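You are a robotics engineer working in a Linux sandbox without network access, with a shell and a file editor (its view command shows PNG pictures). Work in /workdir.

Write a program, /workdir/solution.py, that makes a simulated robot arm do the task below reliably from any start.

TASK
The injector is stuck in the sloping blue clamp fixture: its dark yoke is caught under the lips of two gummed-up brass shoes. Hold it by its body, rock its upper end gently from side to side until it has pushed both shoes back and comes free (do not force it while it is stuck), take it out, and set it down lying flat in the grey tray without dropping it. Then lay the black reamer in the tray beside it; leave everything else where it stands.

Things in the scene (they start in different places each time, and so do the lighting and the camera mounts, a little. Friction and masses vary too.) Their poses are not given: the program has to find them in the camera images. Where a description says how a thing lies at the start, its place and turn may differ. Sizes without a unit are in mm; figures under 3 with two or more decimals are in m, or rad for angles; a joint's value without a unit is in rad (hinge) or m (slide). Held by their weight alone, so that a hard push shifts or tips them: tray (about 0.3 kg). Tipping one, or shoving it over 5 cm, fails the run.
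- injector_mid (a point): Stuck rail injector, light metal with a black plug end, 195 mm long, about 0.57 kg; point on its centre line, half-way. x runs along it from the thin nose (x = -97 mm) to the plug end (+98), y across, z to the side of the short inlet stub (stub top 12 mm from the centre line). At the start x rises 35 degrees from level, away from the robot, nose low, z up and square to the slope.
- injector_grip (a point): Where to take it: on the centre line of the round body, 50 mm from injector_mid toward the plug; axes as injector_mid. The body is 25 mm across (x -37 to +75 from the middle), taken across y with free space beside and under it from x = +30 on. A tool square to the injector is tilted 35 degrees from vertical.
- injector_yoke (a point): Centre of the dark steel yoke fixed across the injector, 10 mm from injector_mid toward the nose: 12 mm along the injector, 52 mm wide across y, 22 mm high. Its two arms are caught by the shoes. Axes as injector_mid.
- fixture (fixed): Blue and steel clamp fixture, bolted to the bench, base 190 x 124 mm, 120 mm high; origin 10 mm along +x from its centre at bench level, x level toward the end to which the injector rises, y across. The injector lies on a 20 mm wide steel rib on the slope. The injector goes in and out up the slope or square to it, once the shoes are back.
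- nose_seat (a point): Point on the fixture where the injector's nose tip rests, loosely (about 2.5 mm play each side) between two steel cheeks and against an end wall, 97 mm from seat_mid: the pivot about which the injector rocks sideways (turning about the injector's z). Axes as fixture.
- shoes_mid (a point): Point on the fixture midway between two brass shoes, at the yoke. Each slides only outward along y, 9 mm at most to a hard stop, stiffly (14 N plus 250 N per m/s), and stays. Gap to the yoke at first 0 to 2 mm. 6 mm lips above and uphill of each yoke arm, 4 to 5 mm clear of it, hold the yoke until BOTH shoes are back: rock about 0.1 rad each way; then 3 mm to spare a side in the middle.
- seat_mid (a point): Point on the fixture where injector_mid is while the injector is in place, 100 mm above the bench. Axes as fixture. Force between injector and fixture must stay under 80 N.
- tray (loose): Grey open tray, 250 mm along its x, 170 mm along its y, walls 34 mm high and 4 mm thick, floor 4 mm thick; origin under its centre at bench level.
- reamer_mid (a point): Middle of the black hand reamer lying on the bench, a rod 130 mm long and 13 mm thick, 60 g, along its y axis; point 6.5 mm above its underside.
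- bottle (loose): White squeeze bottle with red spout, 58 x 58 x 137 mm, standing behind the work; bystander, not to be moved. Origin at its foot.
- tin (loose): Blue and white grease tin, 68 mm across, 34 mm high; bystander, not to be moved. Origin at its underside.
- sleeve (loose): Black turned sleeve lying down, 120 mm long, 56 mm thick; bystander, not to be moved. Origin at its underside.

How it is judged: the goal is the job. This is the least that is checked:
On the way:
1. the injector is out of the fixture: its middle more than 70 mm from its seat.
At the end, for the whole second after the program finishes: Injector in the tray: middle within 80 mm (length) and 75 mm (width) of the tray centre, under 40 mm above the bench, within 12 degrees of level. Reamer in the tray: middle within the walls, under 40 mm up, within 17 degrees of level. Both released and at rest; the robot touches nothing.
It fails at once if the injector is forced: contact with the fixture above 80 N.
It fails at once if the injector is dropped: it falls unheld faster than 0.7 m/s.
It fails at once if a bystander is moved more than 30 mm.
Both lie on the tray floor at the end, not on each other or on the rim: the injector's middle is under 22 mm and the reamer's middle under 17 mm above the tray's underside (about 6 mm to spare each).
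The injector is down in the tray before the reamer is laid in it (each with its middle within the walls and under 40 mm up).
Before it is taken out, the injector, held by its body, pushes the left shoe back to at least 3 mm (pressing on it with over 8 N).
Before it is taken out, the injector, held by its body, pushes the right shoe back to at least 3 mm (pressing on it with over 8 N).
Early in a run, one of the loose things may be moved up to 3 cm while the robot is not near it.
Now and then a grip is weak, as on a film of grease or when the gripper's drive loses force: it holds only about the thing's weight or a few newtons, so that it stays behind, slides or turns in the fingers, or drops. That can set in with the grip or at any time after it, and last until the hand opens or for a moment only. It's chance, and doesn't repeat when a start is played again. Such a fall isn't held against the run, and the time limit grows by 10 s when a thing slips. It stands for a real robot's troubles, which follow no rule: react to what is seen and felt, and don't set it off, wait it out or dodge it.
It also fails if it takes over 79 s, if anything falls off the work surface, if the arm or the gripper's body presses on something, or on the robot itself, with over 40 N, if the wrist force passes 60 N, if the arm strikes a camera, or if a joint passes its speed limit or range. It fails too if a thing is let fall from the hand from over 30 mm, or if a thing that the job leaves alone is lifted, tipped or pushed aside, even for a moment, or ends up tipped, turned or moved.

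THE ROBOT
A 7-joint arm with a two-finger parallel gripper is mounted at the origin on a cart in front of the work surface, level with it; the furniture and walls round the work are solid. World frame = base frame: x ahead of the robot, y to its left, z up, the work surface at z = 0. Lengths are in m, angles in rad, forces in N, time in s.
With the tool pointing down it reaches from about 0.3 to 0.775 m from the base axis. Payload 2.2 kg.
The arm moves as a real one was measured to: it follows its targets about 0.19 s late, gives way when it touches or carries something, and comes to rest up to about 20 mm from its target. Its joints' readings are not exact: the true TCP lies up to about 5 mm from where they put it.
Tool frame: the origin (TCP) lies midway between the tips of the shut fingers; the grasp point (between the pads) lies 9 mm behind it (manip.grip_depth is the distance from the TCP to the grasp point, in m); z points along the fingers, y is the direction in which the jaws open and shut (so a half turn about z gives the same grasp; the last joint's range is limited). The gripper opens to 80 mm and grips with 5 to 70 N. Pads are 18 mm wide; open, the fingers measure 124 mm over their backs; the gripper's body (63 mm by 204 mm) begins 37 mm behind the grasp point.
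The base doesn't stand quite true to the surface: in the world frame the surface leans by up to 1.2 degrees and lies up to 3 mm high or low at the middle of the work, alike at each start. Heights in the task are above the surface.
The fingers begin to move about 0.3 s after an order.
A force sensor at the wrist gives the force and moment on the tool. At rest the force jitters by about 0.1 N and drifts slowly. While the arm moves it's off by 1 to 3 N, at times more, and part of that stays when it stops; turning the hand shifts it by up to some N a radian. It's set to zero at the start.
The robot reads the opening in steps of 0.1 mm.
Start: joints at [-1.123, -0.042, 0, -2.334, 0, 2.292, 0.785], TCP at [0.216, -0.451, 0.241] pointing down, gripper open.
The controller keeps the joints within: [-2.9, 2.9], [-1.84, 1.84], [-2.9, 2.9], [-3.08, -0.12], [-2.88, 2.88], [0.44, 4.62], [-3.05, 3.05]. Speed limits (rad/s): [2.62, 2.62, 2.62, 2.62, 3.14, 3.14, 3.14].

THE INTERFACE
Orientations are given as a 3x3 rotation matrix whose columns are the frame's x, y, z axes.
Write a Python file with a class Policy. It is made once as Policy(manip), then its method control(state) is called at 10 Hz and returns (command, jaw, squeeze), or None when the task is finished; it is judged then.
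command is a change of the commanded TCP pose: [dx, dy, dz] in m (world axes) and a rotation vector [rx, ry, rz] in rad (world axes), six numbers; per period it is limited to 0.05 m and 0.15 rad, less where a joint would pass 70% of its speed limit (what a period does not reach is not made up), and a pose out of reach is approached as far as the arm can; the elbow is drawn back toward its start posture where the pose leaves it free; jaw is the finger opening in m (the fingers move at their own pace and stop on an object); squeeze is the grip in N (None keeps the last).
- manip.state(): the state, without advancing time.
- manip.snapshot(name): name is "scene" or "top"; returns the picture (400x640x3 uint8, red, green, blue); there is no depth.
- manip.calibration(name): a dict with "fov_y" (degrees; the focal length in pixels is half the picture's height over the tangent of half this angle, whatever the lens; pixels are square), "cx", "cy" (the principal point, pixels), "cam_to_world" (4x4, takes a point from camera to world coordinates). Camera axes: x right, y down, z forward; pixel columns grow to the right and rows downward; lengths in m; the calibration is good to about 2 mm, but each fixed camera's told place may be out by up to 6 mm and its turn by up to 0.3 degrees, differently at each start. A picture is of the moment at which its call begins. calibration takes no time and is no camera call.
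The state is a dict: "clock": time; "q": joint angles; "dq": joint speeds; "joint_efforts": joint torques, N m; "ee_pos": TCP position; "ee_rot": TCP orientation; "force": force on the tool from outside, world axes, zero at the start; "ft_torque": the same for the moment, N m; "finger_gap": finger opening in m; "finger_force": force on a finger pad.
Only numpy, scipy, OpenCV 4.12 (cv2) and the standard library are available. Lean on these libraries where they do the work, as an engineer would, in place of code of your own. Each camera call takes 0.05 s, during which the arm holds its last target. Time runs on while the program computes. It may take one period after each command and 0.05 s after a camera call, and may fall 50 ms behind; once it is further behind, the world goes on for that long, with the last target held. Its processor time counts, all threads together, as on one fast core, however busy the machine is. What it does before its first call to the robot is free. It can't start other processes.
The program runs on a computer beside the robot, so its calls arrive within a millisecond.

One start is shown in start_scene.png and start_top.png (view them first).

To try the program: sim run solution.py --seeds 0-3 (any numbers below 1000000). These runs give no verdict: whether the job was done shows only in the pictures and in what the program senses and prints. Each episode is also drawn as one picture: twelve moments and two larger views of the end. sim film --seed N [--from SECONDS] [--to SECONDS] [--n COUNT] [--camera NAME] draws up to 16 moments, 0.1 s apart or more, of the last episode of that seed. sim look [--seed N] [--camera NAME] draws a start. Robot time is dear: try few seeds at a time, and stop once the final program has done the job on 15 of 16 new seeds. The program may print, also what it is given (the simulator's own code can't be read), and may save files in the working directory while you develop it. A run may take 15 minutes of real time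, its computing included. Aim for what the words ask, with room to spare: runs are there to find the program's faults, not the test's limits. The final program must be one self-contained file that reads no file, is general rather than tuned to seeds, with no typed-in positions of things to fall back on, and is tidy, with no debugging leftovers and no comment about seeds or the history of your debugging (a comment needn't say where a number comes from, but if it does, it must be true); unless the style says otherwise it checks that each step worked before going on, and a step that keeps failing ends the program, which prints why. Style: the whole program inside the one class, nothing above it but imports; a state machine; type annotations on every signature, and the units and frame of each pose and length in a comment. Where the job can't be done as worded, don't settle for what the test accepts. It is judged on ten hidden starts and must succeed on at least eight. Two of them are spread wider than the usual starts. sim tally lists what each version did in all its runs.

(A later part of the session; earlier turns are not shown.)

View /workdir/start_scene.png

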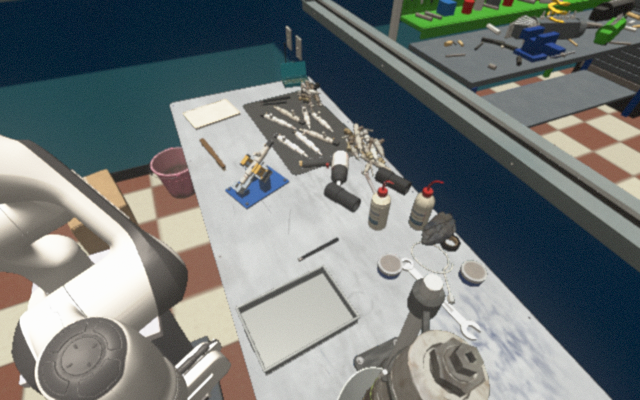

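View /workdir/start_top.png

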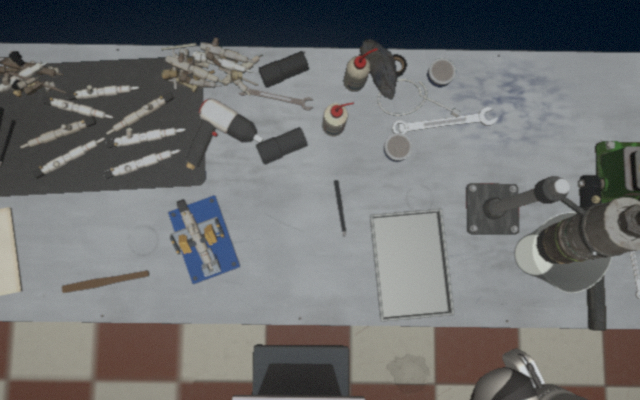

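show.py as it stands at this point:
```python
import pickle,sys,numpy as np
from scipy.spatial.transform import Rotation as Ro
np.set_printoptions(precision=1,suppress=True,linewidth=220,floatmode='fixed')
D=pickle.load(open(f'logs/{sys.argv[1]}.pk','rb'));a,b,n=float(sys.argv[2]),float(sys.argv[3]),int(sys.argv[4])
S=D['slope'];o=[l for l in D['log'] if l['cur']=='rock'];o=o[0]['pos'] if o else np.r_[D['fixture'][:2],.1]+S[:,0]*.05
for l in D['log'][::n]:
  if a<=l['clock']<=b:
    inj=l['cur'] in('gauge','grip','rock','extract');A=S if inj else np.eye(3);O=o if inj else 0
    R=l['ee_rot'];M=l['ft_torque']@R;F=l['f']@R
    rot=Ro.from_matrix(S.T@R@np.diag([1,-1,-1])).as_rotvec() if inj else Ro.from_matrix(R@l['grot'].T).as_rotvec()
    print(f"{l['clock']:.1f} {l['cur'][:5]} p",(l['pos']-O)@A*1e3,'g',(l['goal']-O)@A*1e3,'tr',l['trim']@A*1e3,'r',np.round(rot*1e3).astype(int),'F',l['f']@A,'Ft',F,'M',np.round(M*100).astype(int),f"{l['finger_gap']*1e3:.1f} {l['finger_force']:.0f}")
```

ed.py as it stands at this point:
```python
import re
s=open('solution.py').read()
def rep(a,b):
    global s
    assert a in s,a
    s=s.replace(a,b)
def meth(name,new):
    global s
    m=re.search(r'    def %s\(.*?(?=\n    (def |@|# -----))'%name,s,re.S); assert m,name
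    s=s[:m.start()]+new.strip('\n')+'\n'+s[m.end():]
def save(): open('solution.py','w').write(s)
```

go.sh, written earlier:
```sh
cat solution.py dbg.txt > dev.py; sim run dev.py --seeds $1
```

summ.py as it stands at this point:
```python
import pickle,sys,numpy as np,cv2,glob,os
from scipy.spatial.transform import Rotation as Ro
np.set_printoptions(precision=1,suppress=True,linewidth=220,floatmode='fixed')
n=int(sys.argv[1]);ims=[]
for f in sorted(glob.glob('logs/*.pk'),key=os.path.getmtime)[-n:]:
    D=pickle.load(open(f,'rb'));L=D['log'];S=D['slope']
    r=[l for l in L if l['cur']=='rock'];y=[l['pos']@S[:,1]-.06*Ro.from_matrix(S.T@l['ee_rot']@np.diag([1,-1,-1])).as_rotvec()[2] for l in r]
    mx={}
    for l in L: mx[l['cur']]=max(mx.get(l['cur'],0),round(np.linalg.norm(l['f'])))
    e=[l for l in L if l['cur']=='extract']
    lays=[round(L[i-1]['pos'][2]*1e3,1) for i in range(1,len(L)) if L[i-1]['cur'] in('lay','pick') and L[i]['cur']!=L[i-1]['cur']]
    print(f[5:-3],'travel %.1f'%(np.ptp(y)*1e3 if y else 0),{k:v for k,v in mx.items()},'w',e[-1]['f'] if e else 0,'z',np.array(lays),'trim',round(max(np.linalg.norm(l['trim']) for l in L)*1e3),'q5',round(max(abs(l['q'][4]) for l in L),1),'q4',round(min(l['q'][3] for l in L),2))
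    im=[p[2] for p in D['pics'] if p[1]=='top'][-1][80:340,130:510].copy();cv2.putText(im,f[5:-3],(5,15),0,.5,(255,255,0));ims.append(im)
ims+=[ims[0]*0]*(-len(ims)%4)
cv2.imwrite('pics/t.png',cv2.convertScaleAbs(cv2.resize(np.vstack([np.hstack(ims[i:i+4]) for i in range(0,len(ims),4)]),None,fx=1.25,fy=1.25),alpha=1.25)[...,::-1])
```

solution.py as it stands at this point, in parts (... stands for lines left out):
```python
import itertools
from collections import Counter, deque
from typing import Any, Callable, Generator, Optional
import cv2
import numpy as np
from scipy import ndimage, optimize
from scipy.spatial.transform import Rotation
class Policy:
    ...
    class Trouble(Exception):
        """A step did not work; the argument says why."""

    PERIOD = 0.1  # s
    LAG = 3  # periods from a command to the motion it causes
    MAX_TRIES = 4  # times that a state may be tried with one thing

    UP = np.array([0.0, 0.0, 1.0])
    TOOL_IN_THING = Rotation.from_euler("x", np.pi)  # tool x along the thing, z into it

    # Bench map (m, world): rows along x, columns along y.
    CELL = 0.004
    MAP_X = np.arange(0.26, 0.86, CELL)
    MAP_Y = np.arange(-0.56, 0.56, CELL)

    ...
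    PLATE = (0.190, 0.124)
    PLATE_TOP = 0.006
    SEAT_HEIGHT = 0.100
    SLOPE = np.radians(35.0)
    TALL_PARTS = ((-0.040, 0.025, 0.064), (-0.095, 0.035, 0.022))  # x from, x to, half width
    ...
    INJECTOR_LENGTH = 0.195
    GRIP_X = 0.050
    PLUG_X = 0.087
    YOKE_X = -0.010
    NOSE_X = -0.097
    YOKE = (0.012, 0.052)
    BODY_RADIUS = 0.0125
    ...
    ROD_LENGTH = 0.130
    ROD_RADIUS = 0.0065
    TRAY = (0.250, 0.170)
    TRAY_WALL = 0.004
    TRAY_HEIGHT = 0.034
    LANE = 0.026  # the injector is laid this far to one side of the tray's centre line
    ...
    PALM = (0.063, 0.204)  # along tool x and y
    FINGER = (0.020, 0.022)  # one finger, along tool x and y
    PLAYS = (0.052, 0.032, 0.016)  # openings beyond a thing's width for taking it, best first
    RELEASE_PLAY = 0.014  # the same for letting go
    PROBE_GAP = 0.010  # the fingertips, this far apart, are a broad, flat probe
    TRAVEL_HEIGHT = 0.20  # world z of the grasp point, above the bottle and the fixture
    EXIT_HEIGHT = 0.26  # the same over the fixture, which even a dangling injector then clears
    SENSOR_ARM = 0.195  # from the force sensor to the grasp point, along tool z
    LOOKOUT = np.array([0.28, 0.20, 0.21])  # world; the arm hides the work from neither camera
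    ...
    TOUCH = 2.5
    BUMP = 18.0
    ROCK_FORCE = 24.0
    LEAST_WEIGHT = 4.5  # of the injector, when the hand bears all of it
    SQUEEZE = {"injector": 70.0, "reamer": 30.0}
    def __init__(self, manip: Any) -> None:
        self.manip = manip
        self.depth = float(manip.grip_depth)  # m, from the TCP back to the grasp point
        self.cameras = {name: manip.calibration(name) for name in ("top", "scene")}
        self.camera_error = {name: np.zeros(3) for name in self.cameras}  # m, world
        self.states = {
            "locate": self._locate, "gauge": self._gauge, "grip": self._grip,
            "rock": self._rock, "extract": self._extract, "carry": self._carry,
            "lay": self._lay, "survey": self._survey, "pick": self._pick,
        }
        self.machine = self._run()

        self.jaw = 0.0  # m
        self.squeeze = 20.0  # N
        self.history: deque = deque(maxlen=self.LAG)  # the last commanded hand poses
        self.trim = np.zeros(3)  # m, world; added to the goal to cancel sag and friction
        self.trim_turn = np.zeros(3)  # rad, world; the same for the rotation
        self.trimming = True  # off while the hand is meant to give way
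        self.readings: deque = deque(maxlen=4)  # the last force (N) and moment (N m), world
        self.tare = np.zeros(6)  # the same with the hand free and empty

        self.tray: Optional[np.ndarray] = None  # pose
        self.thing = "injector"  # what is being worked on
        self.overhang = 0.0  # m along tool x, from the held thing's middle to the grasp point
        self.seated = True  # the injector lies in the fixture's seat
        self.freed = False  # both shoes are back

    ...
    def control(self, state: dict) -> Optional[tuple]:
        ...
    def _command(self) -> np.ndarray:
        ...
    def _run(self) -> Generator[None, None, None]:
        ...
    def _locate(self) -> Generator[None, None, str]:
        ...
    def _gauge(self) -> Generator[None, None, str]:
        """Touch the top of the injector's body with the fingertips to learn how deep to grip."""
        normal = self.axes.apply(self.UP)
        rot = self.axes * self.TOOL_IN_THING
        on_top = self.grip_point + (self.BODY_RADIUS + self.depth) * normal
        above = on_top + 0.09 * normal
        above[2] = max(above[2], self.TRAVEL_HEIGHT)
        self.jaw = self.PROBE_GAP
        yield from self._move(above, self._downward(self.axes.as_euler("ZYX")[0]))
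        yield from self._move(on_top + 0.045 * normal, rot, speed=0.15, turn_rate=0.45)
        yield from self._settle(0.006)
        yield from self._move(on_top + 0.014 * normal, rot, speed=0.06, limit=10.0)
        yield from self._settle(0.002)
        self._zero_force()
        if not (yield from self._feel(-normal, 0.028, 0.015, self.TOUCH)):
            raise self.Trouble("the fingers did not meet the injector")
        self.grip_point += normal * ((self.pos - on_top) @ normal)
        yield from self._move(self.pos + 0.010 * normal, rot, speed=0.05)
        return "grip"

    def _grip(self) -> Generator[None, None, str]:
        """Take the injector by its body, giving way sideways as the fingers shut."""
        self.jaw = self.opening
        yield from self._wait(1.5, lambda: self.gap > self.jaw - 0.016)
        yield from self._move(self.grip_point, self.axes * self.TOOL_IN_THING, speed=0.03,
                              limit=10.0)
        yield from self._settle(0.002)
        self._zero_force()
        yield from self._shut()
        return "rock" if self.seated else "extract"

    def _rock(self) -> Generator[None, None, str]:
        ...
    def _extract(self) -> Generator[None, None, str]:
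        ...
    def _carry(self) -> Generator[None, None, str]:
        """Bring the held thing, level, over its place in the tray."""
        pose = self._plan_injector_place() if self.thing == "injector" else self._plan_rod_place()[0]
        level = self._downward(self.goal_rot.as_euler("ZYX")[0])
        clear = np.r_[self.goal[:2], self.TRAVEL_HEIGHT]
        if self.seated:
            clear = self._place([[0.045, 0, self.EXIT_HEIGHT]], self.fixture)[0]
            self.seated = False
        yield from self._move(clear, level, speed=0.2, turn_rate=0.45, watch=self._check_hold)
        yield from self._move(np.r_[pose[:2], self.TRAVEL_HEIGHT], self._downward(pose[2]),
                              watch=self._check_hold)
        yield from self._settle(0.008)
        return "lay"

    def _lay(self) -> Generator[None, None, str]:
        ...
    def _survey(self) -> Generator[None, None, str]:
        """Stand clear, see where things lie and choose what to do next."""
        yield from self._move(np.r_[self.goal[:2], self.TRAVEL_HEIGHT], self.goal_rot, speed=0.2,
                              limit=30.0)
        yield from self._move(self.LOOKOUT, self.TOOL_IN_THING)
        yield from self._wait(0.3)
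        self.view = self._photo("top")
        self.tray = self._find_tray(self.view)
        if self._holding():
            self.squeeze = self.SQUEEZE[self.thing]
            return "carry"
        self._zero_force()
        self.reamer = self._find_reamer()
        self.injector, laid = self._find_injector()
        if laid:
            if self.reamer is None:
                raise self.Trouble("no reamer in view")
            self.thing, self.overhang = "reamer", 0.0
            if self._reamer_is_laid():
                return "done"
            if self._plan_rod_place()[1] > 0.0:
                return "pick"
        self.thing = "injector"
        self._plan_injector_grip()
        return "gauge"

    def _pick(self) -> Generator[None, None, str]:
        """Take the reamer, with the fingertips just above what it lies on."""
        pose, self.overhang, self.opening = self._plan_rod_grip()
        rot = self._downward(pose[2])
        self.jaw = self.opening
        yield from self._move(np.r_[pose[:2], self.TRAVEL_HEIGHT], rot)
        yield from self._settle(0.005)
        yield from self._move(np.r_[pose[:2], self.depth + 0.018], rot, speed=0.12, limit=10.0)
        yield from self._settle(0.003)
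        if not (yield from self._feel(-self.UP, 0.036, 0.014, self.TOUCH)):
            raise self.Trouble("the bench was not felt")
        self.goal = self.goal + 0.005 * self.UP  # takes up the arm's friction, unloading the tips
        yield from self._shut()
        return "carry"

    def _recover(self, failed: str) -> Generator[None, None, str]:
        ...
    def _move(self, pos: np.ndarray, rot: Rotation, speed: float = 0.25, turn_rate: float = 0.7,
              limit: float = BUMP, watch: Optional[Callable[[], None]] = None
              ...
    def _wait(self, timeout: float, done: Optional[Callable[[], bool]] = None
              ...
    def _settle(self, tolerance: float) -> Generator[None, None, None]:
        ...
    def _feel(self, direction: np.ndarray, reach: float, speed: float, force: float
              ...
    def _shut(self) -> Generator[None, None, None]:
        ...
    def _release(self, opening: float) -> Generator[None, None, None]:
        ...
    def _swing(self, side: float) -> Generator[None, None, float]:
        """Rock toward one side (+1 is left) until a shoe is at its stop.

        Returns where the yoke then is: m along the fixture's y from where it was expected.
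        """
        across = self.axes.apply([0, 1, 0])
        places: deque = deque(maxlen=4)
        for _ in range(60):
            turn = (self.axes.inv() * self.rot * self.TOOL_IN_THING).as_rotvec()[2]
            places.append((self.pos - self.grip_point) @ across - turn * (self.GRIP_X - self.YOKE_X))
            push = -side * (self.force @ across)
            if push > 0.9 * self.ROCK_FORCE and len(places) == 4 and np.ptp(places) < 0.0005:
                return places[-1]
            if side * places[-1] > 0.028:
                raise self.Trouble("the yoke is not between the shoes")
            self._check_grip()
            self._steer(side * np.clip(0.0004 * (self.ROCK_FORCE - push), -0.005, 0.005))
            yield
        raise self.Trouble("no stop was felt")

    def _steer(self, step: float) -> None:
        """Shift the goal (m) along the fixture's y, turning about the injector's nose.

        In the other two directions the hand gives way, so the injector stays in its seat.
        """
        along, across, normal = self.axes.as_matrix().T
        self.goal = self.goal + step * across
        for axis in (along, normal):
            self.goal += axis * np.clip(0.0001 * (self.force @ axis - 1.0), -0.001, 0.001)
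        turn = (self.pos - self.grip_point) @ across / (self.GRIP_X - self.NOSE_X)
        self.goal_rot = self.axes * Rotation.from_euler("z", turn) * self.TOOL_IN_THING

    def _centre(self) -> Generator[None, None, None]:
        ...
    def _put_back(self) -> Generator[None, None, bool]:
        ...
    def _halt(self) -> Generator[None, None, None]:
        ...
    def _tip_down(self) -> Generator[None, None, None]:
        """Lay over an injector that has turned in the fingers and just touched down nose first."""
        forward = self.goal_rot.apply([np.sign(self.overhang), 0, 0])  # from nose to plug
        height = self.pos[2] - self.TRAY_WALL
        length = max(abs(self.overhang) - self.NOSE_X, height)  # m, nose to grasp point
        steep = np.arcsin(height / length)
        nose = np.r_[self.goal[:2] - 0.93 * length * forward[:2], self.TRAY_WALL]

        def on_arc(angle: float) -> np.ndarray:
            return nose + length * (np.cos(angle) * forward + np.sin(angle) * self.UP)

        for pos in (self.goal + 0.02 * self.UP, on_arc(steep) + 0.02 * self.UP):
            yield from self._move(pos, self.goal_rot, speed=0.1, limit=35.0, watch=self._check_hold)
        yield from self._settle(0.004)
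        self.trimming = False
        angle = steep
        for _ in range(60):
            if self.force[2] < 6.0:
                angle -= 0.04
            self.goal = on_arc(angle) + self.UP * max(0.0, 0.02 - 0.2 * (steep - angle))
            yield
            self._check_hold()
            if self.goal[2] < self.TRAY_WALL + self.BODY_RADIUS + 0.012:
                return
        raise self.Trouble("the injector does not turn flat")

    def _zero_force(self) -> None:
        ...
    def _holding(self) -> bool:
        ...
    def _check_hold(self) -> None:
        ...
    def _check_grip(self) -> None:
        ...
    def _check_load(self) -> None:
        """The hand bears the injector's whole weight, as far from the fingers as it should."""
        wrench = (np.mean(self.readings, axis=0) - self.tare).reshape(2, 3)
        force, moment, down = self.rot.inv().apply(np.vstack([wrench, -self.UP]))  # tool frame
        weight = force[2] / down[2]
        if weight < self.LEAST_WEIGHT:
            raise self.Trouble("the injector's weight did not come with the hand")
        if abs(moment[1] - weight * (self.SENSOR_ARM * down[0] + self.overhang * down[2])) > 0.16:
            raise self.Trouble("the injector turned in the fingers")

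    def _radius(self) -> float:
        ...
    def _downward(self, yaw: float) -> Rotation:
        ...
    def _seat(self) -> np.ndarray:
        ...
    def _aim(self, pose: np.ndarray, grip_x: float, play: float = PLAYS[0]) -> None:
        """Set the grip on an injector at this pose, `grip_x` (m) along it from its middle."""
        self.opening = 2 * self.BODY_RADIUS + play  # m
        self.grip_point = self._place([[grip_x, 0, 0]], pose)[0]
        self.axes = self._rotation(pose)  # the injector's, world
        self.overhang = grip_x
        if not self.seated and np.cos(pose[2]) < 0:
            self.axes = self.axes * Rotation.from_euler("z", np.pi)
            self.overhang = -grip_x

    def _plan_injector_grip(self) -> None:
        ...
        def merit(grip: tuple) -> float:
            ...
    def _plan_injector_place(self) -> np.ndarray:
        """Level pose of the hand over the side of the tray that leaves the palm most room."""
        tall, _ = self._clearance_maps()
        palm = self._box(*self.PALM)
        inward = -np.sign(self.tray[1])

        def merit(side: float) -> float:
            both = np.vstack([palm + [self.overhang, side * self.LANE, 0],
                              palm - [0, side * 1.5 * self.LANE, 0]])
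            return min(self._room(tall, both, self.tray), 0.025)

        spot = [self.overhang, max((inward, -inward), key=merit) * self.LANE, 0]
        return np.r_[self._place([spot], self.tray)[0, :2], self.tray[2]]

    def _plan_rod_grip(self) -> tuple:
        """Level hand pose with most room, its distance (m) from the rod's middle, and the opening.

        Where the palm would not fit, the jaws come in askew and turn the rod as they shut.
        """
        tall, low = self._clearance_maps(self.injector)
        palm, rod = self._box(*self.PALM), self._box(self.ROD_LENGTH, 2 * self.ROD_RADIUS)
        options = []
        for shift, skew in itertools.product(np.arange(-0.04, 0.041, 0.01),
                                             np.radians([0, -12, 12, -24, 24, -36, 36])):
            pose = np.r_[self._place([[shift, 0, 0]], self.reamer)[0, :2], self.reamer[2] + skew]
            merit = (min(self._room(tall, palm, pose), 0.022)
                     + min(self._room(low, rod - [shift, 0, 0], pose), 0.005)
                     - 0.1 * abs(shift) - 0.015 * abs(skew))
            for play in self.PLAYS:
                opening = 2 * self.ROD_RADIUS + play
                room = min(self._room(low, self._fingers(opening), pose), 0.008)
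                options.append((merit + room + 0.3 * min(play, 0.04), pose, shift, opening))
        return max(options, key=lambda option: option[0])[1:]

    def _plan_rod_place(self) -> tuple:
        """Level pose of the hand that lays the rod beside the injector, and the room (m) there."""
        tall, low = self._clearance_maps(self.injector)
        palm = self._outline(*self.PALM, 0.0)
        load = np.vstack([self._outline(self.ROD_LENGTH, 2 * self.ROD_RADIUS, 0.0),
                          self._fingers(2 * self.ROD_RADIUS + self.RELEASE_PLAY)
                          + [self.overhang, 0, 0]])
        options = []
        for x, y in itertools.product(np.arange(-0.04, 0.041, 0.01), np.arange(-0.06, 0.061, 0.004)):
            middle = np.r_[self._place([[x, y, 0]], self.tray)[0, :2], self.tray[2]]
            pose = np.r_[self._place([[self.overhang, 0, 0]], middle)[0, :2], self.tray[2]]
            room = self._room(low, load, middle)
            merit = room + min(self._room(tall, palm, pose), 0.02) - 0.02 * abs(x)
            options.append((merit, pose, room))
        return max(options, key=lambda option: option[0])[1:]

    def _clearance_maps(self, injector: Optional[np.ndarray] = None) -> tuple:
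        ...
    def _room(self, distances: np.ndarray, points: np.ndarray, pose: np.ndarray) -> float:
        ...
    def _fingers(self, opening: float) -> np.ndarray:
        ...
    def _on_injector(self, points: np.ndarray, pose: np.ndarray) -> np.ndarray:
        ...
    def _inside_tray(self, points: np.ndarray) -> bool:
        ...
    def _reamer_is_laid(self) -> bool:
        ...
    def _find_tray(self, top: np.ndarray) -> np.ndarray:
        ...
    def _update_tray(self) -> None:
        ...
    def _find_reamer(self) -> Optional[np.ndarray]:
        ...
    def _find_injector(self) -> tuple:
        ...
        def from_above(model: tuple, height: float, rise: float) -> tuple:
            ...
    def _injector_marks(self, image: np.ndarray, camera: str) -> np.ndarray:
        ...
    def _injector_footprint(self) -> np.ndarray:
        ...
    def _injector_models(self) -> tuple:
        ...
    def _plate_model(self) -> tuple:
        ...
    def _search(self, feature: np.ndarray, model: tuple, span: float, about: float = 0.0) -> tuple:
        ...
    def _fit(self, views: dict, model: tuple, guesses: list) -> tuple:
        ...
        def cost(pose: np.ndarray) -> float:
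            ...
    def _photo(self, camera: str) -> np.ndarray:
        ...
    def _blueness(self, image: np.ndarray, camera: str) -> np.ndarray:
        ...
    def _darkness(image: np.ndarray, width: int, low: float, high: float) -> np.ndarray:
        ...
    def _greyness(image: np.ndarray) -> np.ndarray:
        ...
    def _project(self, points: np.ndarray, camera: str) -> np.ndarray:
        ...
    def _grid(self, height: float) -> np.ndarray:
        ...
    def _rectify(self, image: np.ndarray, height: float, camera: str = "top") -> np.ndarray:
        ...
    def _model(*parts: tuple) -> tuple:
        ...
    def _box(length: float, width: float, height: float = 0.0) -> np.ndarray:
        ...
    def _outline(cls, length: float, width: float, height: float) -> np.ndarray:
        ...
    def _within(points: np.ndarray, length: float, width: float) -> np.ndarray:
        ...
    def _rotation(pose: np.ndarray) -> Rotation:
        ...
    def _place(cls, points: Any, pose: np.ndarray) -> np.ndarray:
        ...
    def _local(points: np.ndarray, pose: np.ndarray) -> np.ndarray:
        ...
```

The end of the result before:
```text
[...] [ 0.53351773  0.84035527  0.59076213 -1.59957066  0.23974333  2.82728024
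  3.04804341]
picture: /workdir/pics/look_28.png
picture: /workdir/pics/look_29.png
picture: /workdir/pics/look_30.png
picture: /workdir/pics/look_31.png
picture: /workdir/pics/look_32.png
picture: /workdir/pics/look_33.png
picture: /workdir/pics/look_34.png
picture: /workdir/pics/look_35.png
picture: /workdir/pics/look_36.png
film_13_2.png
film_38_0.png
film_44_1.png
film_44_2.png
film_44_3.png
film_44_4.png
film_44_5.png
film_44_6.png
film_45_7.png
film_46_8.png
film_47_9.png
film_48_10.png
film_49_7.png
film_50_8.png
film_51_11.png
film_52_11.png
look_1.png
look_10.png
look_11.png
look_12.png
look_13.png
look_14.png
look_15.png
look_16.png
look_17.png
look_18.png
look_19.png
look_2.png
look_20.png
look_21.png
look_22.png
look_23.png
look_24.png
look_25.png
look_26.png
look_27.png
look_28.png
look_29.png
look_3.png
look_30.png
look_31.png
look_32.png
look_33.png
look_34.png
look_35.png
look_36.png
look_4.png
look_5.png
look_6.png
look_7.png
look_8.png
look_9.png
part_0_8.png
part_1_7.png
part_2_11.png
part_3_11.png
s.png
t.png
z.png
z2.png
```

```bash
cd /workdir; cat > ik.py <<'E'
import numpy as np,pickle
from scipy.spatial.transform import Rotation as Ro
a=[0,0,0,.0825,-.0825,0,.088];d=[.333,0,.316,0,.384,0,0];al=np.array([0,-1,1,1,-1,1,1])*np.pi/2
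def fk(q):
    T=np.eye(4);Z=[];O=[]
    for i in range(7):
        ca,sa,c,s=np.cos(al[i]),np.sin(al[i]),np.cos(q[i]),np.sin(q[i])
        T=T@np.array([[c,-s,0,a[i]],[s*ca,c*ca,-sa,-sa*d[i]],[s*sa,c*sa,ca,ca*d[i]],[0,0,0,1]]);Z.append(T[:3,2]);O.append(T[:3,3])
    p=T[:3,3]+T[:3,2]*(.107+.1034);R=T[:3,:3]@Ro.from_euler('z',-np.pi/4).as_matrix()
    return p,R,np.vstack([np.cross(Z,p-np.array(O)).T,np.array(Z).T])
q0=np.array([-1.123,-.042,0,-2.334,0,2.292,.785])
def ik(q,p,R,n=25):
    for _ in range(n):
        pp,RR,J=fk(q);e=np.r_[p-pp,Ro.from_matrix(R@RR.T).as_rotvec()];Ji=J.T@np.linalg.inv(J@J.T+1e-5*np.eye(6))
        z=np.zeros(7);z[2]=-.5*q[2];dq=Ji@e+(np.eye(7)-Ji@J)@z;q=q+dq*min(1,.3/np.abs(dq).max())
    return q
if __name__=='__main__':
  l=pickle.load(open('logs/4216141.pk','rb'))['log'][100];print(fk(l['q'])[0],l['pos'])
  np.set_printoptions(precision=2,suppress=True,linewidth=200)
  for de in(0,10,13,16):
   for x,y in((.42,.24),(.5,.2),(.62,.14),(.5,-.25)):
    out=[]
    for yaw in(-42,-30,-15,0,15,30):
        A=Ro.from_euler('ZY',[yaw,-35],degrees=True);p=np.array([x,y,.1])+A.apply([.05,0,0]);X=Ro.from_euler('x',np.pi)
        q=q0.copy();q[0]=np.arctan2(y,x);q[6]+=q[0]-np.radians(yaw)
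        for t in np.linspace(35,de,5): q=ik(q,p,(A*Ro.from_euler('y',t,degrees=True)*X).as_matrix(),8)
        m=[ik(q,p+A.apply([0,.147*r,0]),(A*Ro.from_euler('z',r)*Ro.from_euler('y',de,degrees=True)*X).as_matrix())[6] for r in(-.16,.16)]
        out.append(max(m,key=abs))
    print(de,x,y,np.array(out))
E
python3 ik.py; python3 show.py 4216141 26 35 3 | cut -c1-170; sim film --seed 11 --from 26 --to 35 --n 12
```

```text
[0.49017094 0.1655528  0.14921321] [0.49017094 0.1655528  0.14921321]
0 0.42 0.24 [3.22 3.16 3.12 3.13 0.83 0.99]
0 0.5 0.2 [3.09 3.03 2.97 2.96 0.84 1.21]
0 0.62 0.14 [ 2.84  2.74  2.58  1.63  0.83 -0.79]
0 0.5 -0.25 [ 0.75  0.92  1.18 -1.3  -1.36 -1.44]
10 0.42 0.24 [3.   2.87 2.71 2.51 2.18 1.  ]
10 0.5 0.2 [2.83 2.67 2.45 2.1  1.48 0.31]
10 0.62 0.14 [2.52 2.31 1.94 1.36 0.74 0.08]
10 0.5 -0.25 [ 1.72  1.17  0.11 -0.58 -0.9  -1.13]
13 0.42 0.24 [2.91 2.76 2.54 2.25 1.73 1.11]
13 0.5 0.2 [2.72 2.54 2.25 1.8  1.31 0.49]
13 0.62 0.14 [2.41 2.17 1.77 1.26 0.75 0.19]
13 0.5 -0.25 [ 1.51  1.11  0.32 -0.34 -0.73 -1.01]
16 0.42 0.24 [2.81 2.63 2.36 1.97 1.54 1.06]
16 0.5 0.2 [2.61 2.39 2.05 1.57 1.18 0.6 ]
16 0.62 0.14 [2.3  2.03 1.63 1.18 0.76 0.28]
16 0.5 -0.25 [ 1.38  1.03  0.45 -0.13 -0.56 -0.88]
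26.0 lay p [ 625.1 -292.8  199.9] g [ 622.0 -297.7  188.0] tr [ 1.1 -1.9  6.9] r [ 1 -5  0] F [ 0.2 -0.1 -5.0] Ft [0.2 0.1 5.0] M [ 5  2 -1] 23.4 70
26.3 lay p [ 622.0 -295.3  190.5] g [ 622.0 -297.7  170.0] tr [ 0.7 -3.7  5.5] r [14  3 -5] F [ 0.2 -0.9 -5.1] Ft [0.4 0.9 5.1] M [-6  4  1] 23.4 70
26.6 lay p [ 620.5 -296.9  170.7] g [ 622.0 -297.7  152.0] tr [ 1.9 -4.4  5.1] r [17 16 -1] F [ 0.5 -0.2 -4.9] Ft [0.6 0.2 4.9] M [-3  5  1] 23.4 70
26.9 lay p [ 625.0 -298.7  156.9] g [ 622.0 -297.7  165.0] tr [ 1.8 -4.5  5.1] r [6 1 6] F [ 0.6  0.1 -0.5] Ft [ 0.5 -0.2  0.5] M [15 -5  2] 24.3 15
27.2 lay p [ 626.5 -300.1  160.3] g [ 622.0 -297.7  178.0] tr [-0.9 -3.2  7.4] r [ 1 -3 12] F [ 0.7 -0.6 -5.8] Ft [0.7 0.5 5.8] M [0 1 1] 24.3 15
27.5 lay p [ 628.3 -301.6  173.1] g [ 608.5 -295.2  178.0] tr [-5.0 -0.7 11.6] r [ -5 -16  17] F [ 0.5 -0.6 -5.4] Ft [0.5 0.5 5.4] M [ 1 -3  0] 24.3 15
27.8 lay p [ 615.0 -299.5  178.0] g [ 573.3 -288.5  178.0] tr [-5.0 -0.7 11.6] r [ 1 -3 15] F [ 0.4 -0.2 -5.2] Ft [0.4 0.2 5.2] M [ 0 11  1] 24.3 15
28.1 lay p [ 579.3 -293.8  178.2] g [ 529.8 -280.3  178.0] tr [-5.0 -0.7 11.6] r [10 16  3] F [ 0.2 -0.3 -4.7] Ft [0.4 0.3 4.7] M [-2  9  1] 24.3 15
28.4 lay p [ 535.7 -285.4  179.0] g [ 494.7 -273.6  178.0] tr [-5.0 -0.7 11.6] r [ 11  20 -11] F [-0.3 -0.6 -5.8] Ft [-0.0  0.7  5.8] M [-3  5  1] 24.3 15
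28.7 lay p [ 498.6 -276.7  180.6] g [ 481.2 -271.1  178.0] tr [-6.6  0.5 10.6] r [ 14  23 -15] F [ 0.4  0.0 -5.8] Ft [ 0.5 -0.0  5.8] M [-2  1  0] 24.3 15
29.0 lay p [ 483.4 -271.4  181.7] g [ 481.2 -271.1  178.0] tr [-8.0  0.9  8.2] r [ 10  12 -11] F [ 0.9 -0.3 -4.8] Ft [1.0 0.1 4.8] M [-4 24 -1] 24.3 15
29.3 lay p [ 481.5 -269.4  179.4] g [ 493.3 -273.4  161.5] tr [-8.1  0.6  7.6] r [ 6  5 -6] F [ 1.3 -0.0 -5.6] Ft [ 1.3 -0.2  5.6] M [ 0 25  1] 24.3 15
29.6 lay p [ 484.7 -267.5  170.2] g [ 511.3 -276.8  155.0] tr [-8.1  0.6  7.6] r [ 3 -2  0] F [ 0.3 -0.5 -5.7] Ft [0.4 0.4 5.7] M [ 1 -1  0] 24.3 15
29.9 lay p [ 498.4 -268.9  159.0] g [ 528.8 -280.1  150.2] tr [-8.1  0.6  7.6] r [ 3  0 10] F [ 1.1  0.1 -5.4] Ft [ 1.0 -0.3  5.4] M [0 0 1] 24.3 15
30.2 lay p [ 517.7 -273.9  156.1] g [ 545.7 -283.3  143.4] tr [-8.1  0.6  7.6] r [ -4 -12  18] F [-0.8  0.1 -3.0] Ft [-0.9  0.0  3.0] M [  8 -28   0] 24.3 15
30.5 lay p [ 535.4 -278.0  152.8] g [ 561.6 -286.3  134.5] tr [-8.1  0.6  7.6] r [ -9 -24  26] F [-0.4  0.8 -2.2] Ft [-0.6 -0.7  2.2] M [ 17 -23   1] 24.3 15
30.8 lay p [ 553.3 -281.7  146.2] g [ 576.4 -289.1  123.8] tr [-8.1  0.6  7.6] r [-12 -33  27] F [ 0.3 -0.2 -1.5] Ft [0.3 0.2 1.5] M [19 -4  2] 24.2 15
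31.1 lay p [ 569.3 -285.2  136.8] g [ 589.8 -291.6  111.3] tr [-8.1  0.6  7.6] r [-12 -38  27] F [ 1.2  0.5 -1.3] Ft [ 1.0 -0.7  1.4] M [9 2 2] 24.2 15
31.4 lay p [ 581.1 -288.2  121.5] g [ 601.6 -293.9   97.3] tr [-8.1  0.6  7.6] r [ -9 -34  26] F [ 1.1 -0.5 -2.2] Ft [1.1 0.3 2.3] M [ 4 -2  1] 24.2 15
31.7 lay p [ 592.0 -290.5  106.3] g [ 611.7 -295.8   82.0] tr [-8.1  0.6  7.6] r [ -7 -31  26] F [ 1.0  0.0 -2.1] Ft [ 0.9 -0.2  2.1] M [ 4 -3  1] 24.2 15
32.0 lay p [ 601.2 -292.4   90.8] g [ 620.0 -297.4   65.5] tr [-8.1  0.6  7.6] r [ -4 -27  26] F [ 1.6 -0.8 -2.6] Ft [1.6 0.5 2.7] M [ 6 -5  2] 24.2 15
32.3 lay p [ 608.4 -293.9   74.4] g [ 626.2 -298.5   48.2] tr [-8.1  0.6  7.6] r [ -1 -22  25] F [ 0.3 -0.0 -3.0] Ft [ 0.2 -0.0  3.0] M [ 4 -3  1] 24.2 15
32.6 lay p [ 613.5 -294.9   57.3] g [ 630.4 -299.3   30.2] tr [-8.1  0.6  7.6] r [  3 -14  25] F [ 1.0 -0.2 -3.5] Ft [1.0 0.0 3.5] M [ 1 -2  1] 24.2 15
32.9 lay p [ 616.9 -295.4   40.6] g [ 631.3 -299.5   24.1] tr [-8.1  0.6  7.6] r [ 6 -6 25] F [ 1.3  0.1 -2.6] Ft [ 1.3 -0.2  2.7] M [2 0 4] 24.2 15
33.2 lay p [ 618.6 -295.8   34.6] g [ 631.3 -299.5   24.1] tr [-8.1  0.6  7.6] r [ 6 -6 24] F [-0.3  0.5 -1.3] Ft [-0.4 -0.4  1.3] M [  9 -30   3] 24.2 15
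33.5 lay p [ 618.7 -295.9   34.7] g [ 631.3 -299.5   18.7] tr [-8.1  0.6  7.6] r [ 6 -6 24] F [-0.1  0.2 -1.2] Ft [-0.1 -0.2  1.2] M [  7 -23   2] 24.2 15
33.8 lay p [ 619.2 -295.9   32.6] g [ 631.3 -299.5   13.3] tr [-8.1  0.6  7.6] r [ 6 -7 25] F [ 1.1 -0.3 -1.2] Ft [1.2 0.1 1.2] M [ 7 -1  3] 24.2 15
34.1 lay p [ 620.5 -296.1   28.6] g [ 631.3 -299.5    7.9] tr [-8.1  0.6  7.6] r [  4 -10  25] F [-0.1  0.2  2.0] Ft [-0.1 -0.2 -2.0] M [ 13 -21   3] 24.2 15
34.4 lay p [ 620.5 -296.1   28.4] g [ 631.3 -299.5   28.4] tr [-8.1  0.6  7.6] r [  4 -10  25] F [-0.8  0.8  4.5] Ft [-0.9 -0.7 -4.5] M [ 19 -40   3] 24.2 15
34.7 lay p [ 622.4 -297.1   30.4] g [ 631.3 -299.5   28.4] tr [-8.1  0.6  7.6] r [  2 -14  25] F [-0.7  0.3 -2.4] Ft [-0.7 -0.2  2.4] M [  1 -18   3] 24.2 15
35.0 surve p [ 626.2 -298.9   36.5] g [ 631.3 -299.5   48.5] tr [-8.1  0.6  7.6] r [ -3 -24  25] F [ 0.8 -0.1 -0.0] Ft [0.8 0.0 0.0] M [ 3 -6 -1] 38.8 0
picture: /workdir/pics/part_4_11.png
```

```bash
cd /workdir; python3 - <<'E'
from ed import *
import ed
rep("self.axes * self.TOOL_IN_THING","self.axes * self.hold")
rep('''        on_top = self.grip_point + (self.BODY_RADIUS + self.depth) * normal
''','''        along, _, down = np.abs(rot.inv().apply(normal))
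        tip = self.depth * down + self.PAD / 2 * along  # m, the lowest edge of the fingertips
        on_top = self.grip_point + (self.BODY_RADIUS + tip) * normal
''')
rep('''    FINGER =''','''    PAD = 0.018  # along tool x
    FINGER =''')
rep('''        level = self._downward(self.goal_rot.as_euler("ZYX")[0])
''','''        level = self._level((self.goal_rot * self.hold.inv()).as_euler("ZYX")[0])
''')
rep("self.TRAVEL_HEIGHT], self._downward(pose[2]),","self.TRAVEL_HEIGHT], self._level(pose[2]),")
rep('''self._move(above, self._downward(self.axes.as_euler("ZYX")[0]))''','''self._move(above, Rotation.from_euler("z", yaw) * self.UPRIGHT)''')
rep('''        above[2] = max(above[2], self.TRAVEL_HEIGHT)
''','''        above[2] = max(above[2], self.TRAVEL_HEIGHT)
        yaw = self.axes.as_euler("ZYX")[0]
''')
rep("rot = self._downward(pose[2])","rot = self._level(pose[2])")
rep('''self.thing, self.overhang = "reamer", 0.0''','''self.thing, self.hold, self.overhang = "reamer", self.UPRIGHT, 0.0''')
meth('_downward','''
    def _level(self, yaw: float) -> Rotation:
        """Rotation of the tool that holds the thing level, at this world yaw."""
        return Rotation.from_euler("z", yaw) * self.hold
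''')
rep("(self.axes.inv() * self.rot * self.TOOL_IN_THING)","(self.axes.inv() * self.rot * self.hold.inv())")
rep('Rotation.from_euler("z", turn) * self.TOOL_IN_THING','Rotation.from_euler("z", turn) * self.hold')
rep("self._move(self.LOOKOUT, self.TOOL_IN_THING)","self._move(self.LOOKOUT, self.UPRIGHT)")
rep('''TOOL_IN_THING = Rotation.from_euler("x", np.pi)  # tool x along the thing, z into it''','''UPRIGHT = Rotation.from_euler("x", np.pi)  # the tool pointing down, its x ahead''')
rep('''        forward = self.goal_rot.apply([np.sign(self.overhang), 0, 0])  # from nose to plug
''','''        forward = np.sign(self.overhang) * self._held_axis()  # world, from nose to plug
''')
rep('''        if abs(moment[1] - weight * (self.SENSOR_ARM * down[0] + self.overhang * down[2])) > 0.16:
''','''        lever = self.SENSOR_ARM * self.UP - self.overhang * self.hold.inv().apply([1, 0, 0])
        if abs((moment - weight * np.cross(lever, down))[1]) > 0.16:
''')
rep("self._held_axis()","(self.goal_rot * self.hold.inv()).apply([1, 0, 0])")
rep("  # world, from nose to plug","")
rep('''        self.overhang = 0.0  # m along tool x, from the held thing's middle to the grasp point
''','''        self.hold = self.UPRIGHT  # the tool's rotation in the frame of the held thing
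        self.overhang = 0.0  # m along that frame's x, from the thing's middle to the grasp point
''')
rep('''        if not self.seated and np.cos(pose[2]) < 0:
            self.axes = self.axes * Rotation.from_euler("z", np.pi)
            self.overhang = -grip_x
''','''        rise = pose[4]
        if not self.seated and self._backward(pose):
            self.axes = self.axes * Rotation.from_euler("z", np.pi)
            self.overhang, rise = -grip_x, -rise
        # Square to a sloping injector the wrist is near its singularity and the last joint near
        # its limit, so the tool stays more upright, the more so the further the wrist is turned.
        turned = np.arctan2(pose[1], pose[0]) - self.axes.as_euler("ZYX")[0]
        lean = np.interp(turned, [0.5, 0.95], [0.17, 0.28]) * np.sign(rise) * (abs(rise) > 0.35)
        self.hold = Rotation.from_euler("y", lean) * self.UPRIGHT

    @staticmethod
    def _backward(pose: np.ndarray) -> bool:
        """Whether a half turn of the hand at this pose leaves the last joint more room."""
        return bool(np.cos(pose[2] - np.arctan2(pose[1], pose[0]) - 0.2) < 0)
''')
rep('''        return max(options, key=lambda option: option[0])[1:]

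    def _plan_rod_place''','''        _, pose, shift, opening = max(options, key=lambda option: option[0])
        if self._backward(pose):
            return pose + [0, 0, np.pi], -shift, opening
        return pose, shift, opening

    def _plan_rod_place''')
rep('''        inward = -np.sign(self.tray[1])
''','''        leaning = np.vstack([palm, palm + 0.12 * self.hold.apply(-self.UP) * [1, 1, 0]])
        inward = -np.sign(self.tray[1])
''')
rep("np.vstack([palm + [self.overhang, side","np.vstack([leaning + [self.overhang, side")
assert 'TOOL_IN_THING' not in ed.s
save()
E
python3 - <<'E'
s=open('/workdir/summ.py').read()
s=s.replace("'q5',round(max(abs(l['q'][4]) for l in L),1),'q4',round(min(l['q'][3] for l in L),2))","'q7',np.round([f(l['q'][6] for l in L) for f in(min,max)],2).tolist(),'q4',np.round([f(l['q'][3] for l in L) for f in(min,max)],2).tolist())")
s=s.replace("{k:v for k,v in mx.items()}","' '.join(f'{k[:4]}{v}' for k,v in mx.items())")
s=s.replace("@np.diag([1,-1,-1])).as_rotvec()[2]","@np.diag([1,-1,-1])).as_euler('ZYX')[0]")
open('/workdir/summ.py','w').write(s)
E
sh go.sh 2-2; sh go.sh 26-29; python3 summ.py 5
```

View /workdir/pics/t.png

```text
seed 2: ran (50.04 s, 0.84 s of it while the program computed)
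  peaks (forces smoothed over 0.04 s; joint_speed as a share of its limit): {'wrist_N': 22.97, 'joint_speed': 0.51}
  printed:
    tag 4298798
    The injector and the reamer lie in the tray.
    locate@0.0 <505,193,-15:0.51> <531,-127,-13:0.79> [540.  184.1 128.7] gauge@0.1 [541.3 183.7 126.8] grip@7.6 rock@11.1 [540.9 182.5 126.8] extract@18.1 <530,-128,-13:0.79> carry@20.4 lay@23.5 survey@28.7 <530,-128,-13:0.79> <503,81,-46:0.94> <532,-100,-12:0.91> INJ[ 532. -100.  -12.   16.    0.]True pick@31.8 carry@38.5 lay@40.9 survey@45.1 <530,-128,-13:0.79> <525,-157,-14:0.94> <532,-100,-12:0.91> INJ[ 532. -100.  -12.   16.    0.]True
seed 2 drawn, picture: /workdir/pics/film_53_2.png
1 run
seed 26: ran (51.39 s, 0.79 s of it while the program computed)
  peaks (forces smoothed over 0.04 s; joint_speed as a share of its limit): {'wrist_N': 22.75, 'joint_speed': 0.55}
  printed:
    tag 4226231
    The injector and the reamer lie in the tray.
    locate@0.0 <471,139,-24:0.56> <512,-266,-12:0.78> [508.5 118.9 128.7] gauge@0.1 [512.1 117.3 123.1] grip@7.6 rock@11.2 [512.2 117.5 123.1] extract@18.0 <485,-263,-12:0.79> carry@20.4 lay@23.7 survey@29.0 <485,-263,-12:0.79> <468,-3,-52:0.93> <484,-232,-13:0.91> INJ[ 484. -232.  -13.   16.    0.]True pick@32.4 carry@39.3 lay@41.9 survey@46.2 <485,-263,-12:0.79> <487,-292,-12:0.92> <484,-232,-13:0.91> INJ[ 484. -232.  -13.   16.    0.]True
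seed 27: ran (49.31 s, 0.81 s of it while the program computed)
  peaks (forces smoothed over 0.04 s; joint_speed as a share of its limit): {'wrist_N': 21.94, 'joint_speed': 0.48}
  printed:
    tag 4304317
    The injector and the reamer lie in the tray.
    locate@0.0 <479,-198,-28:0.54> <552,163,-8:0.79> [ 512.8 -216.9  128.7] gauge@0.1 [ 514.7 -217.9  125.6] grip@7.4 rock@11.9 [ 514.1 -219.1  125.6] extract@18.8 <565,145,-8:0.79> carry@21.1 lay@24.4 survey@29.5 <565,145,-8:0.79> <488,8,1:0.94> <557,121,-8:0.92> INJ[557. 121.  -8.  16.   0.]True pick@32.2 carry@39.0 lay@41.1 survey@45.0 <565,145,-8:0.80> <589,174,-9:0.93> <557,120,-8:0.92> INJ[557. 120.  -8.  16.   0.]True
seed 28: ran (50.04 s, 0.84 s of it while the program computed)
  peaks (forces smoothed over 0.04 s; joint_speed as a share of its limit): {'wrist_N': 22.5, 'joint_speed': 0.43}
  printed:
    tag 4160592
    The injector and the reamer lie in the tray.
    locate@0.0 <583,157,-17:0.54> <581,-131,13:0.80> [621.1 144.3 128.7] gauge@0.1 [623.2 143.7 125.6] grip@7.8 rock@11.2 [622.6 141.7 125.6] extract@18.1 <563,-138,13:0.81> carry@20.4 lay@23.4 survey@28.2 <563,-138,13:0.81> <651,23,15:0.92> <555,-108,15:0.93> INJ[ 555. -108.   15.   16.    0.]True pick@31.4 carry@38.4 lay@40.6 survey@44.9 <563,-138,13:0.81> <607,-150,14:0.93> <555,-108,15:0.93> INJ[ 555. -108.   15.   16.    0.]True
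seed 29: ran (48.97 s, 0.97 s of it while the program computed)
  peaks (forces smoothed over 0.04 s; joint_speed as a share of its limit): {'wrist_N': 23.49, 'joint_speed': 0.45}
  printed:
    tag 4437131
    The injector and the reamer lie in the tray.
    locate@0.0 <463,-196,38:0.52> <477,163,9:0.82> [ 499.4 -174.5  128.7] gauge@0.1 [ 500.7 -173.5  126.3] grip@7.6 rock@11.1 [ 501.1 -174.   126.3] extract@18.2 <505,159,9:0.82> carry@20.5 lay@23.6 survey@28.8 <505,159,9:0.82> <514,-42,-36:0.93> <501,130,9:0.90> INJ[501. 130.   9.  16.   0.]True pick@31.3 carry@38.1 lay@41.0 survey@45.2 <506,159,9:0.82> <476,184,9:0.94> <501,130,9:0.90> INJ[501. 130.   9.  16.   0.]True
seed 26 drawn, picture: /workdir/pics/film_57_26.png
seed 27 drawn, picture: /workdir/pics/film_57_27.png
seed 28 drawn, picture: /workdir/pics/film_57_28.png
seed 29 drawn, picture: /workdir/pics/film_57_29.png
4 run
4298798 travel 23.7 loca0 gaug3 grip6 rock23 extr13 carr7 lay6 surv3 pick9 w [ 0.1 -0.3 -5.5] z [14.1  9.9 13.0] trim 18 q7 [0.7, 2.14] q4 [-2.85, -1.81]
4160592 travel 22.4 loca0 gaug4 grip6 rock22 extr7 carr7 lay6 surv4 pick4 w [-0.2 -0.1 -5.7] z [15.5 13.0 15.4] trim 18 q7 [0.31, 1.94] q4 [-2.85, -1.57]
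4304317 travel 23.2 loca0 gaug4 grip3 rock22 extr6 carr8 lay6 surv4 pick8 w [ 0.3  0.0 -5.5] z [16.0  8.1 15.0] trim 17 q7 [0.73, 1.36] q4 [-2.85, -1.74]
4437131 travel 23.5 loca0 gaug3 grip1 rock23 extr6 carr8 lay7 surv4 pick16 w [ 0.3 -0.2 -5.7] z [14.5  9.1 13.2] trim 18 q7 [-1.3, 1.56] q4 [-2.86, -1.93]
4226231 travel 21.8 loca0 gaug4 grip1 rock23 extr7 carr7 lay6 surv4 pick11 w [ 0.2 -0.3 -5.7] z [12.8  8.1 11.1] trim 18 q7 [0.42, 2.42] q4 [-2.87, -1.81]
```

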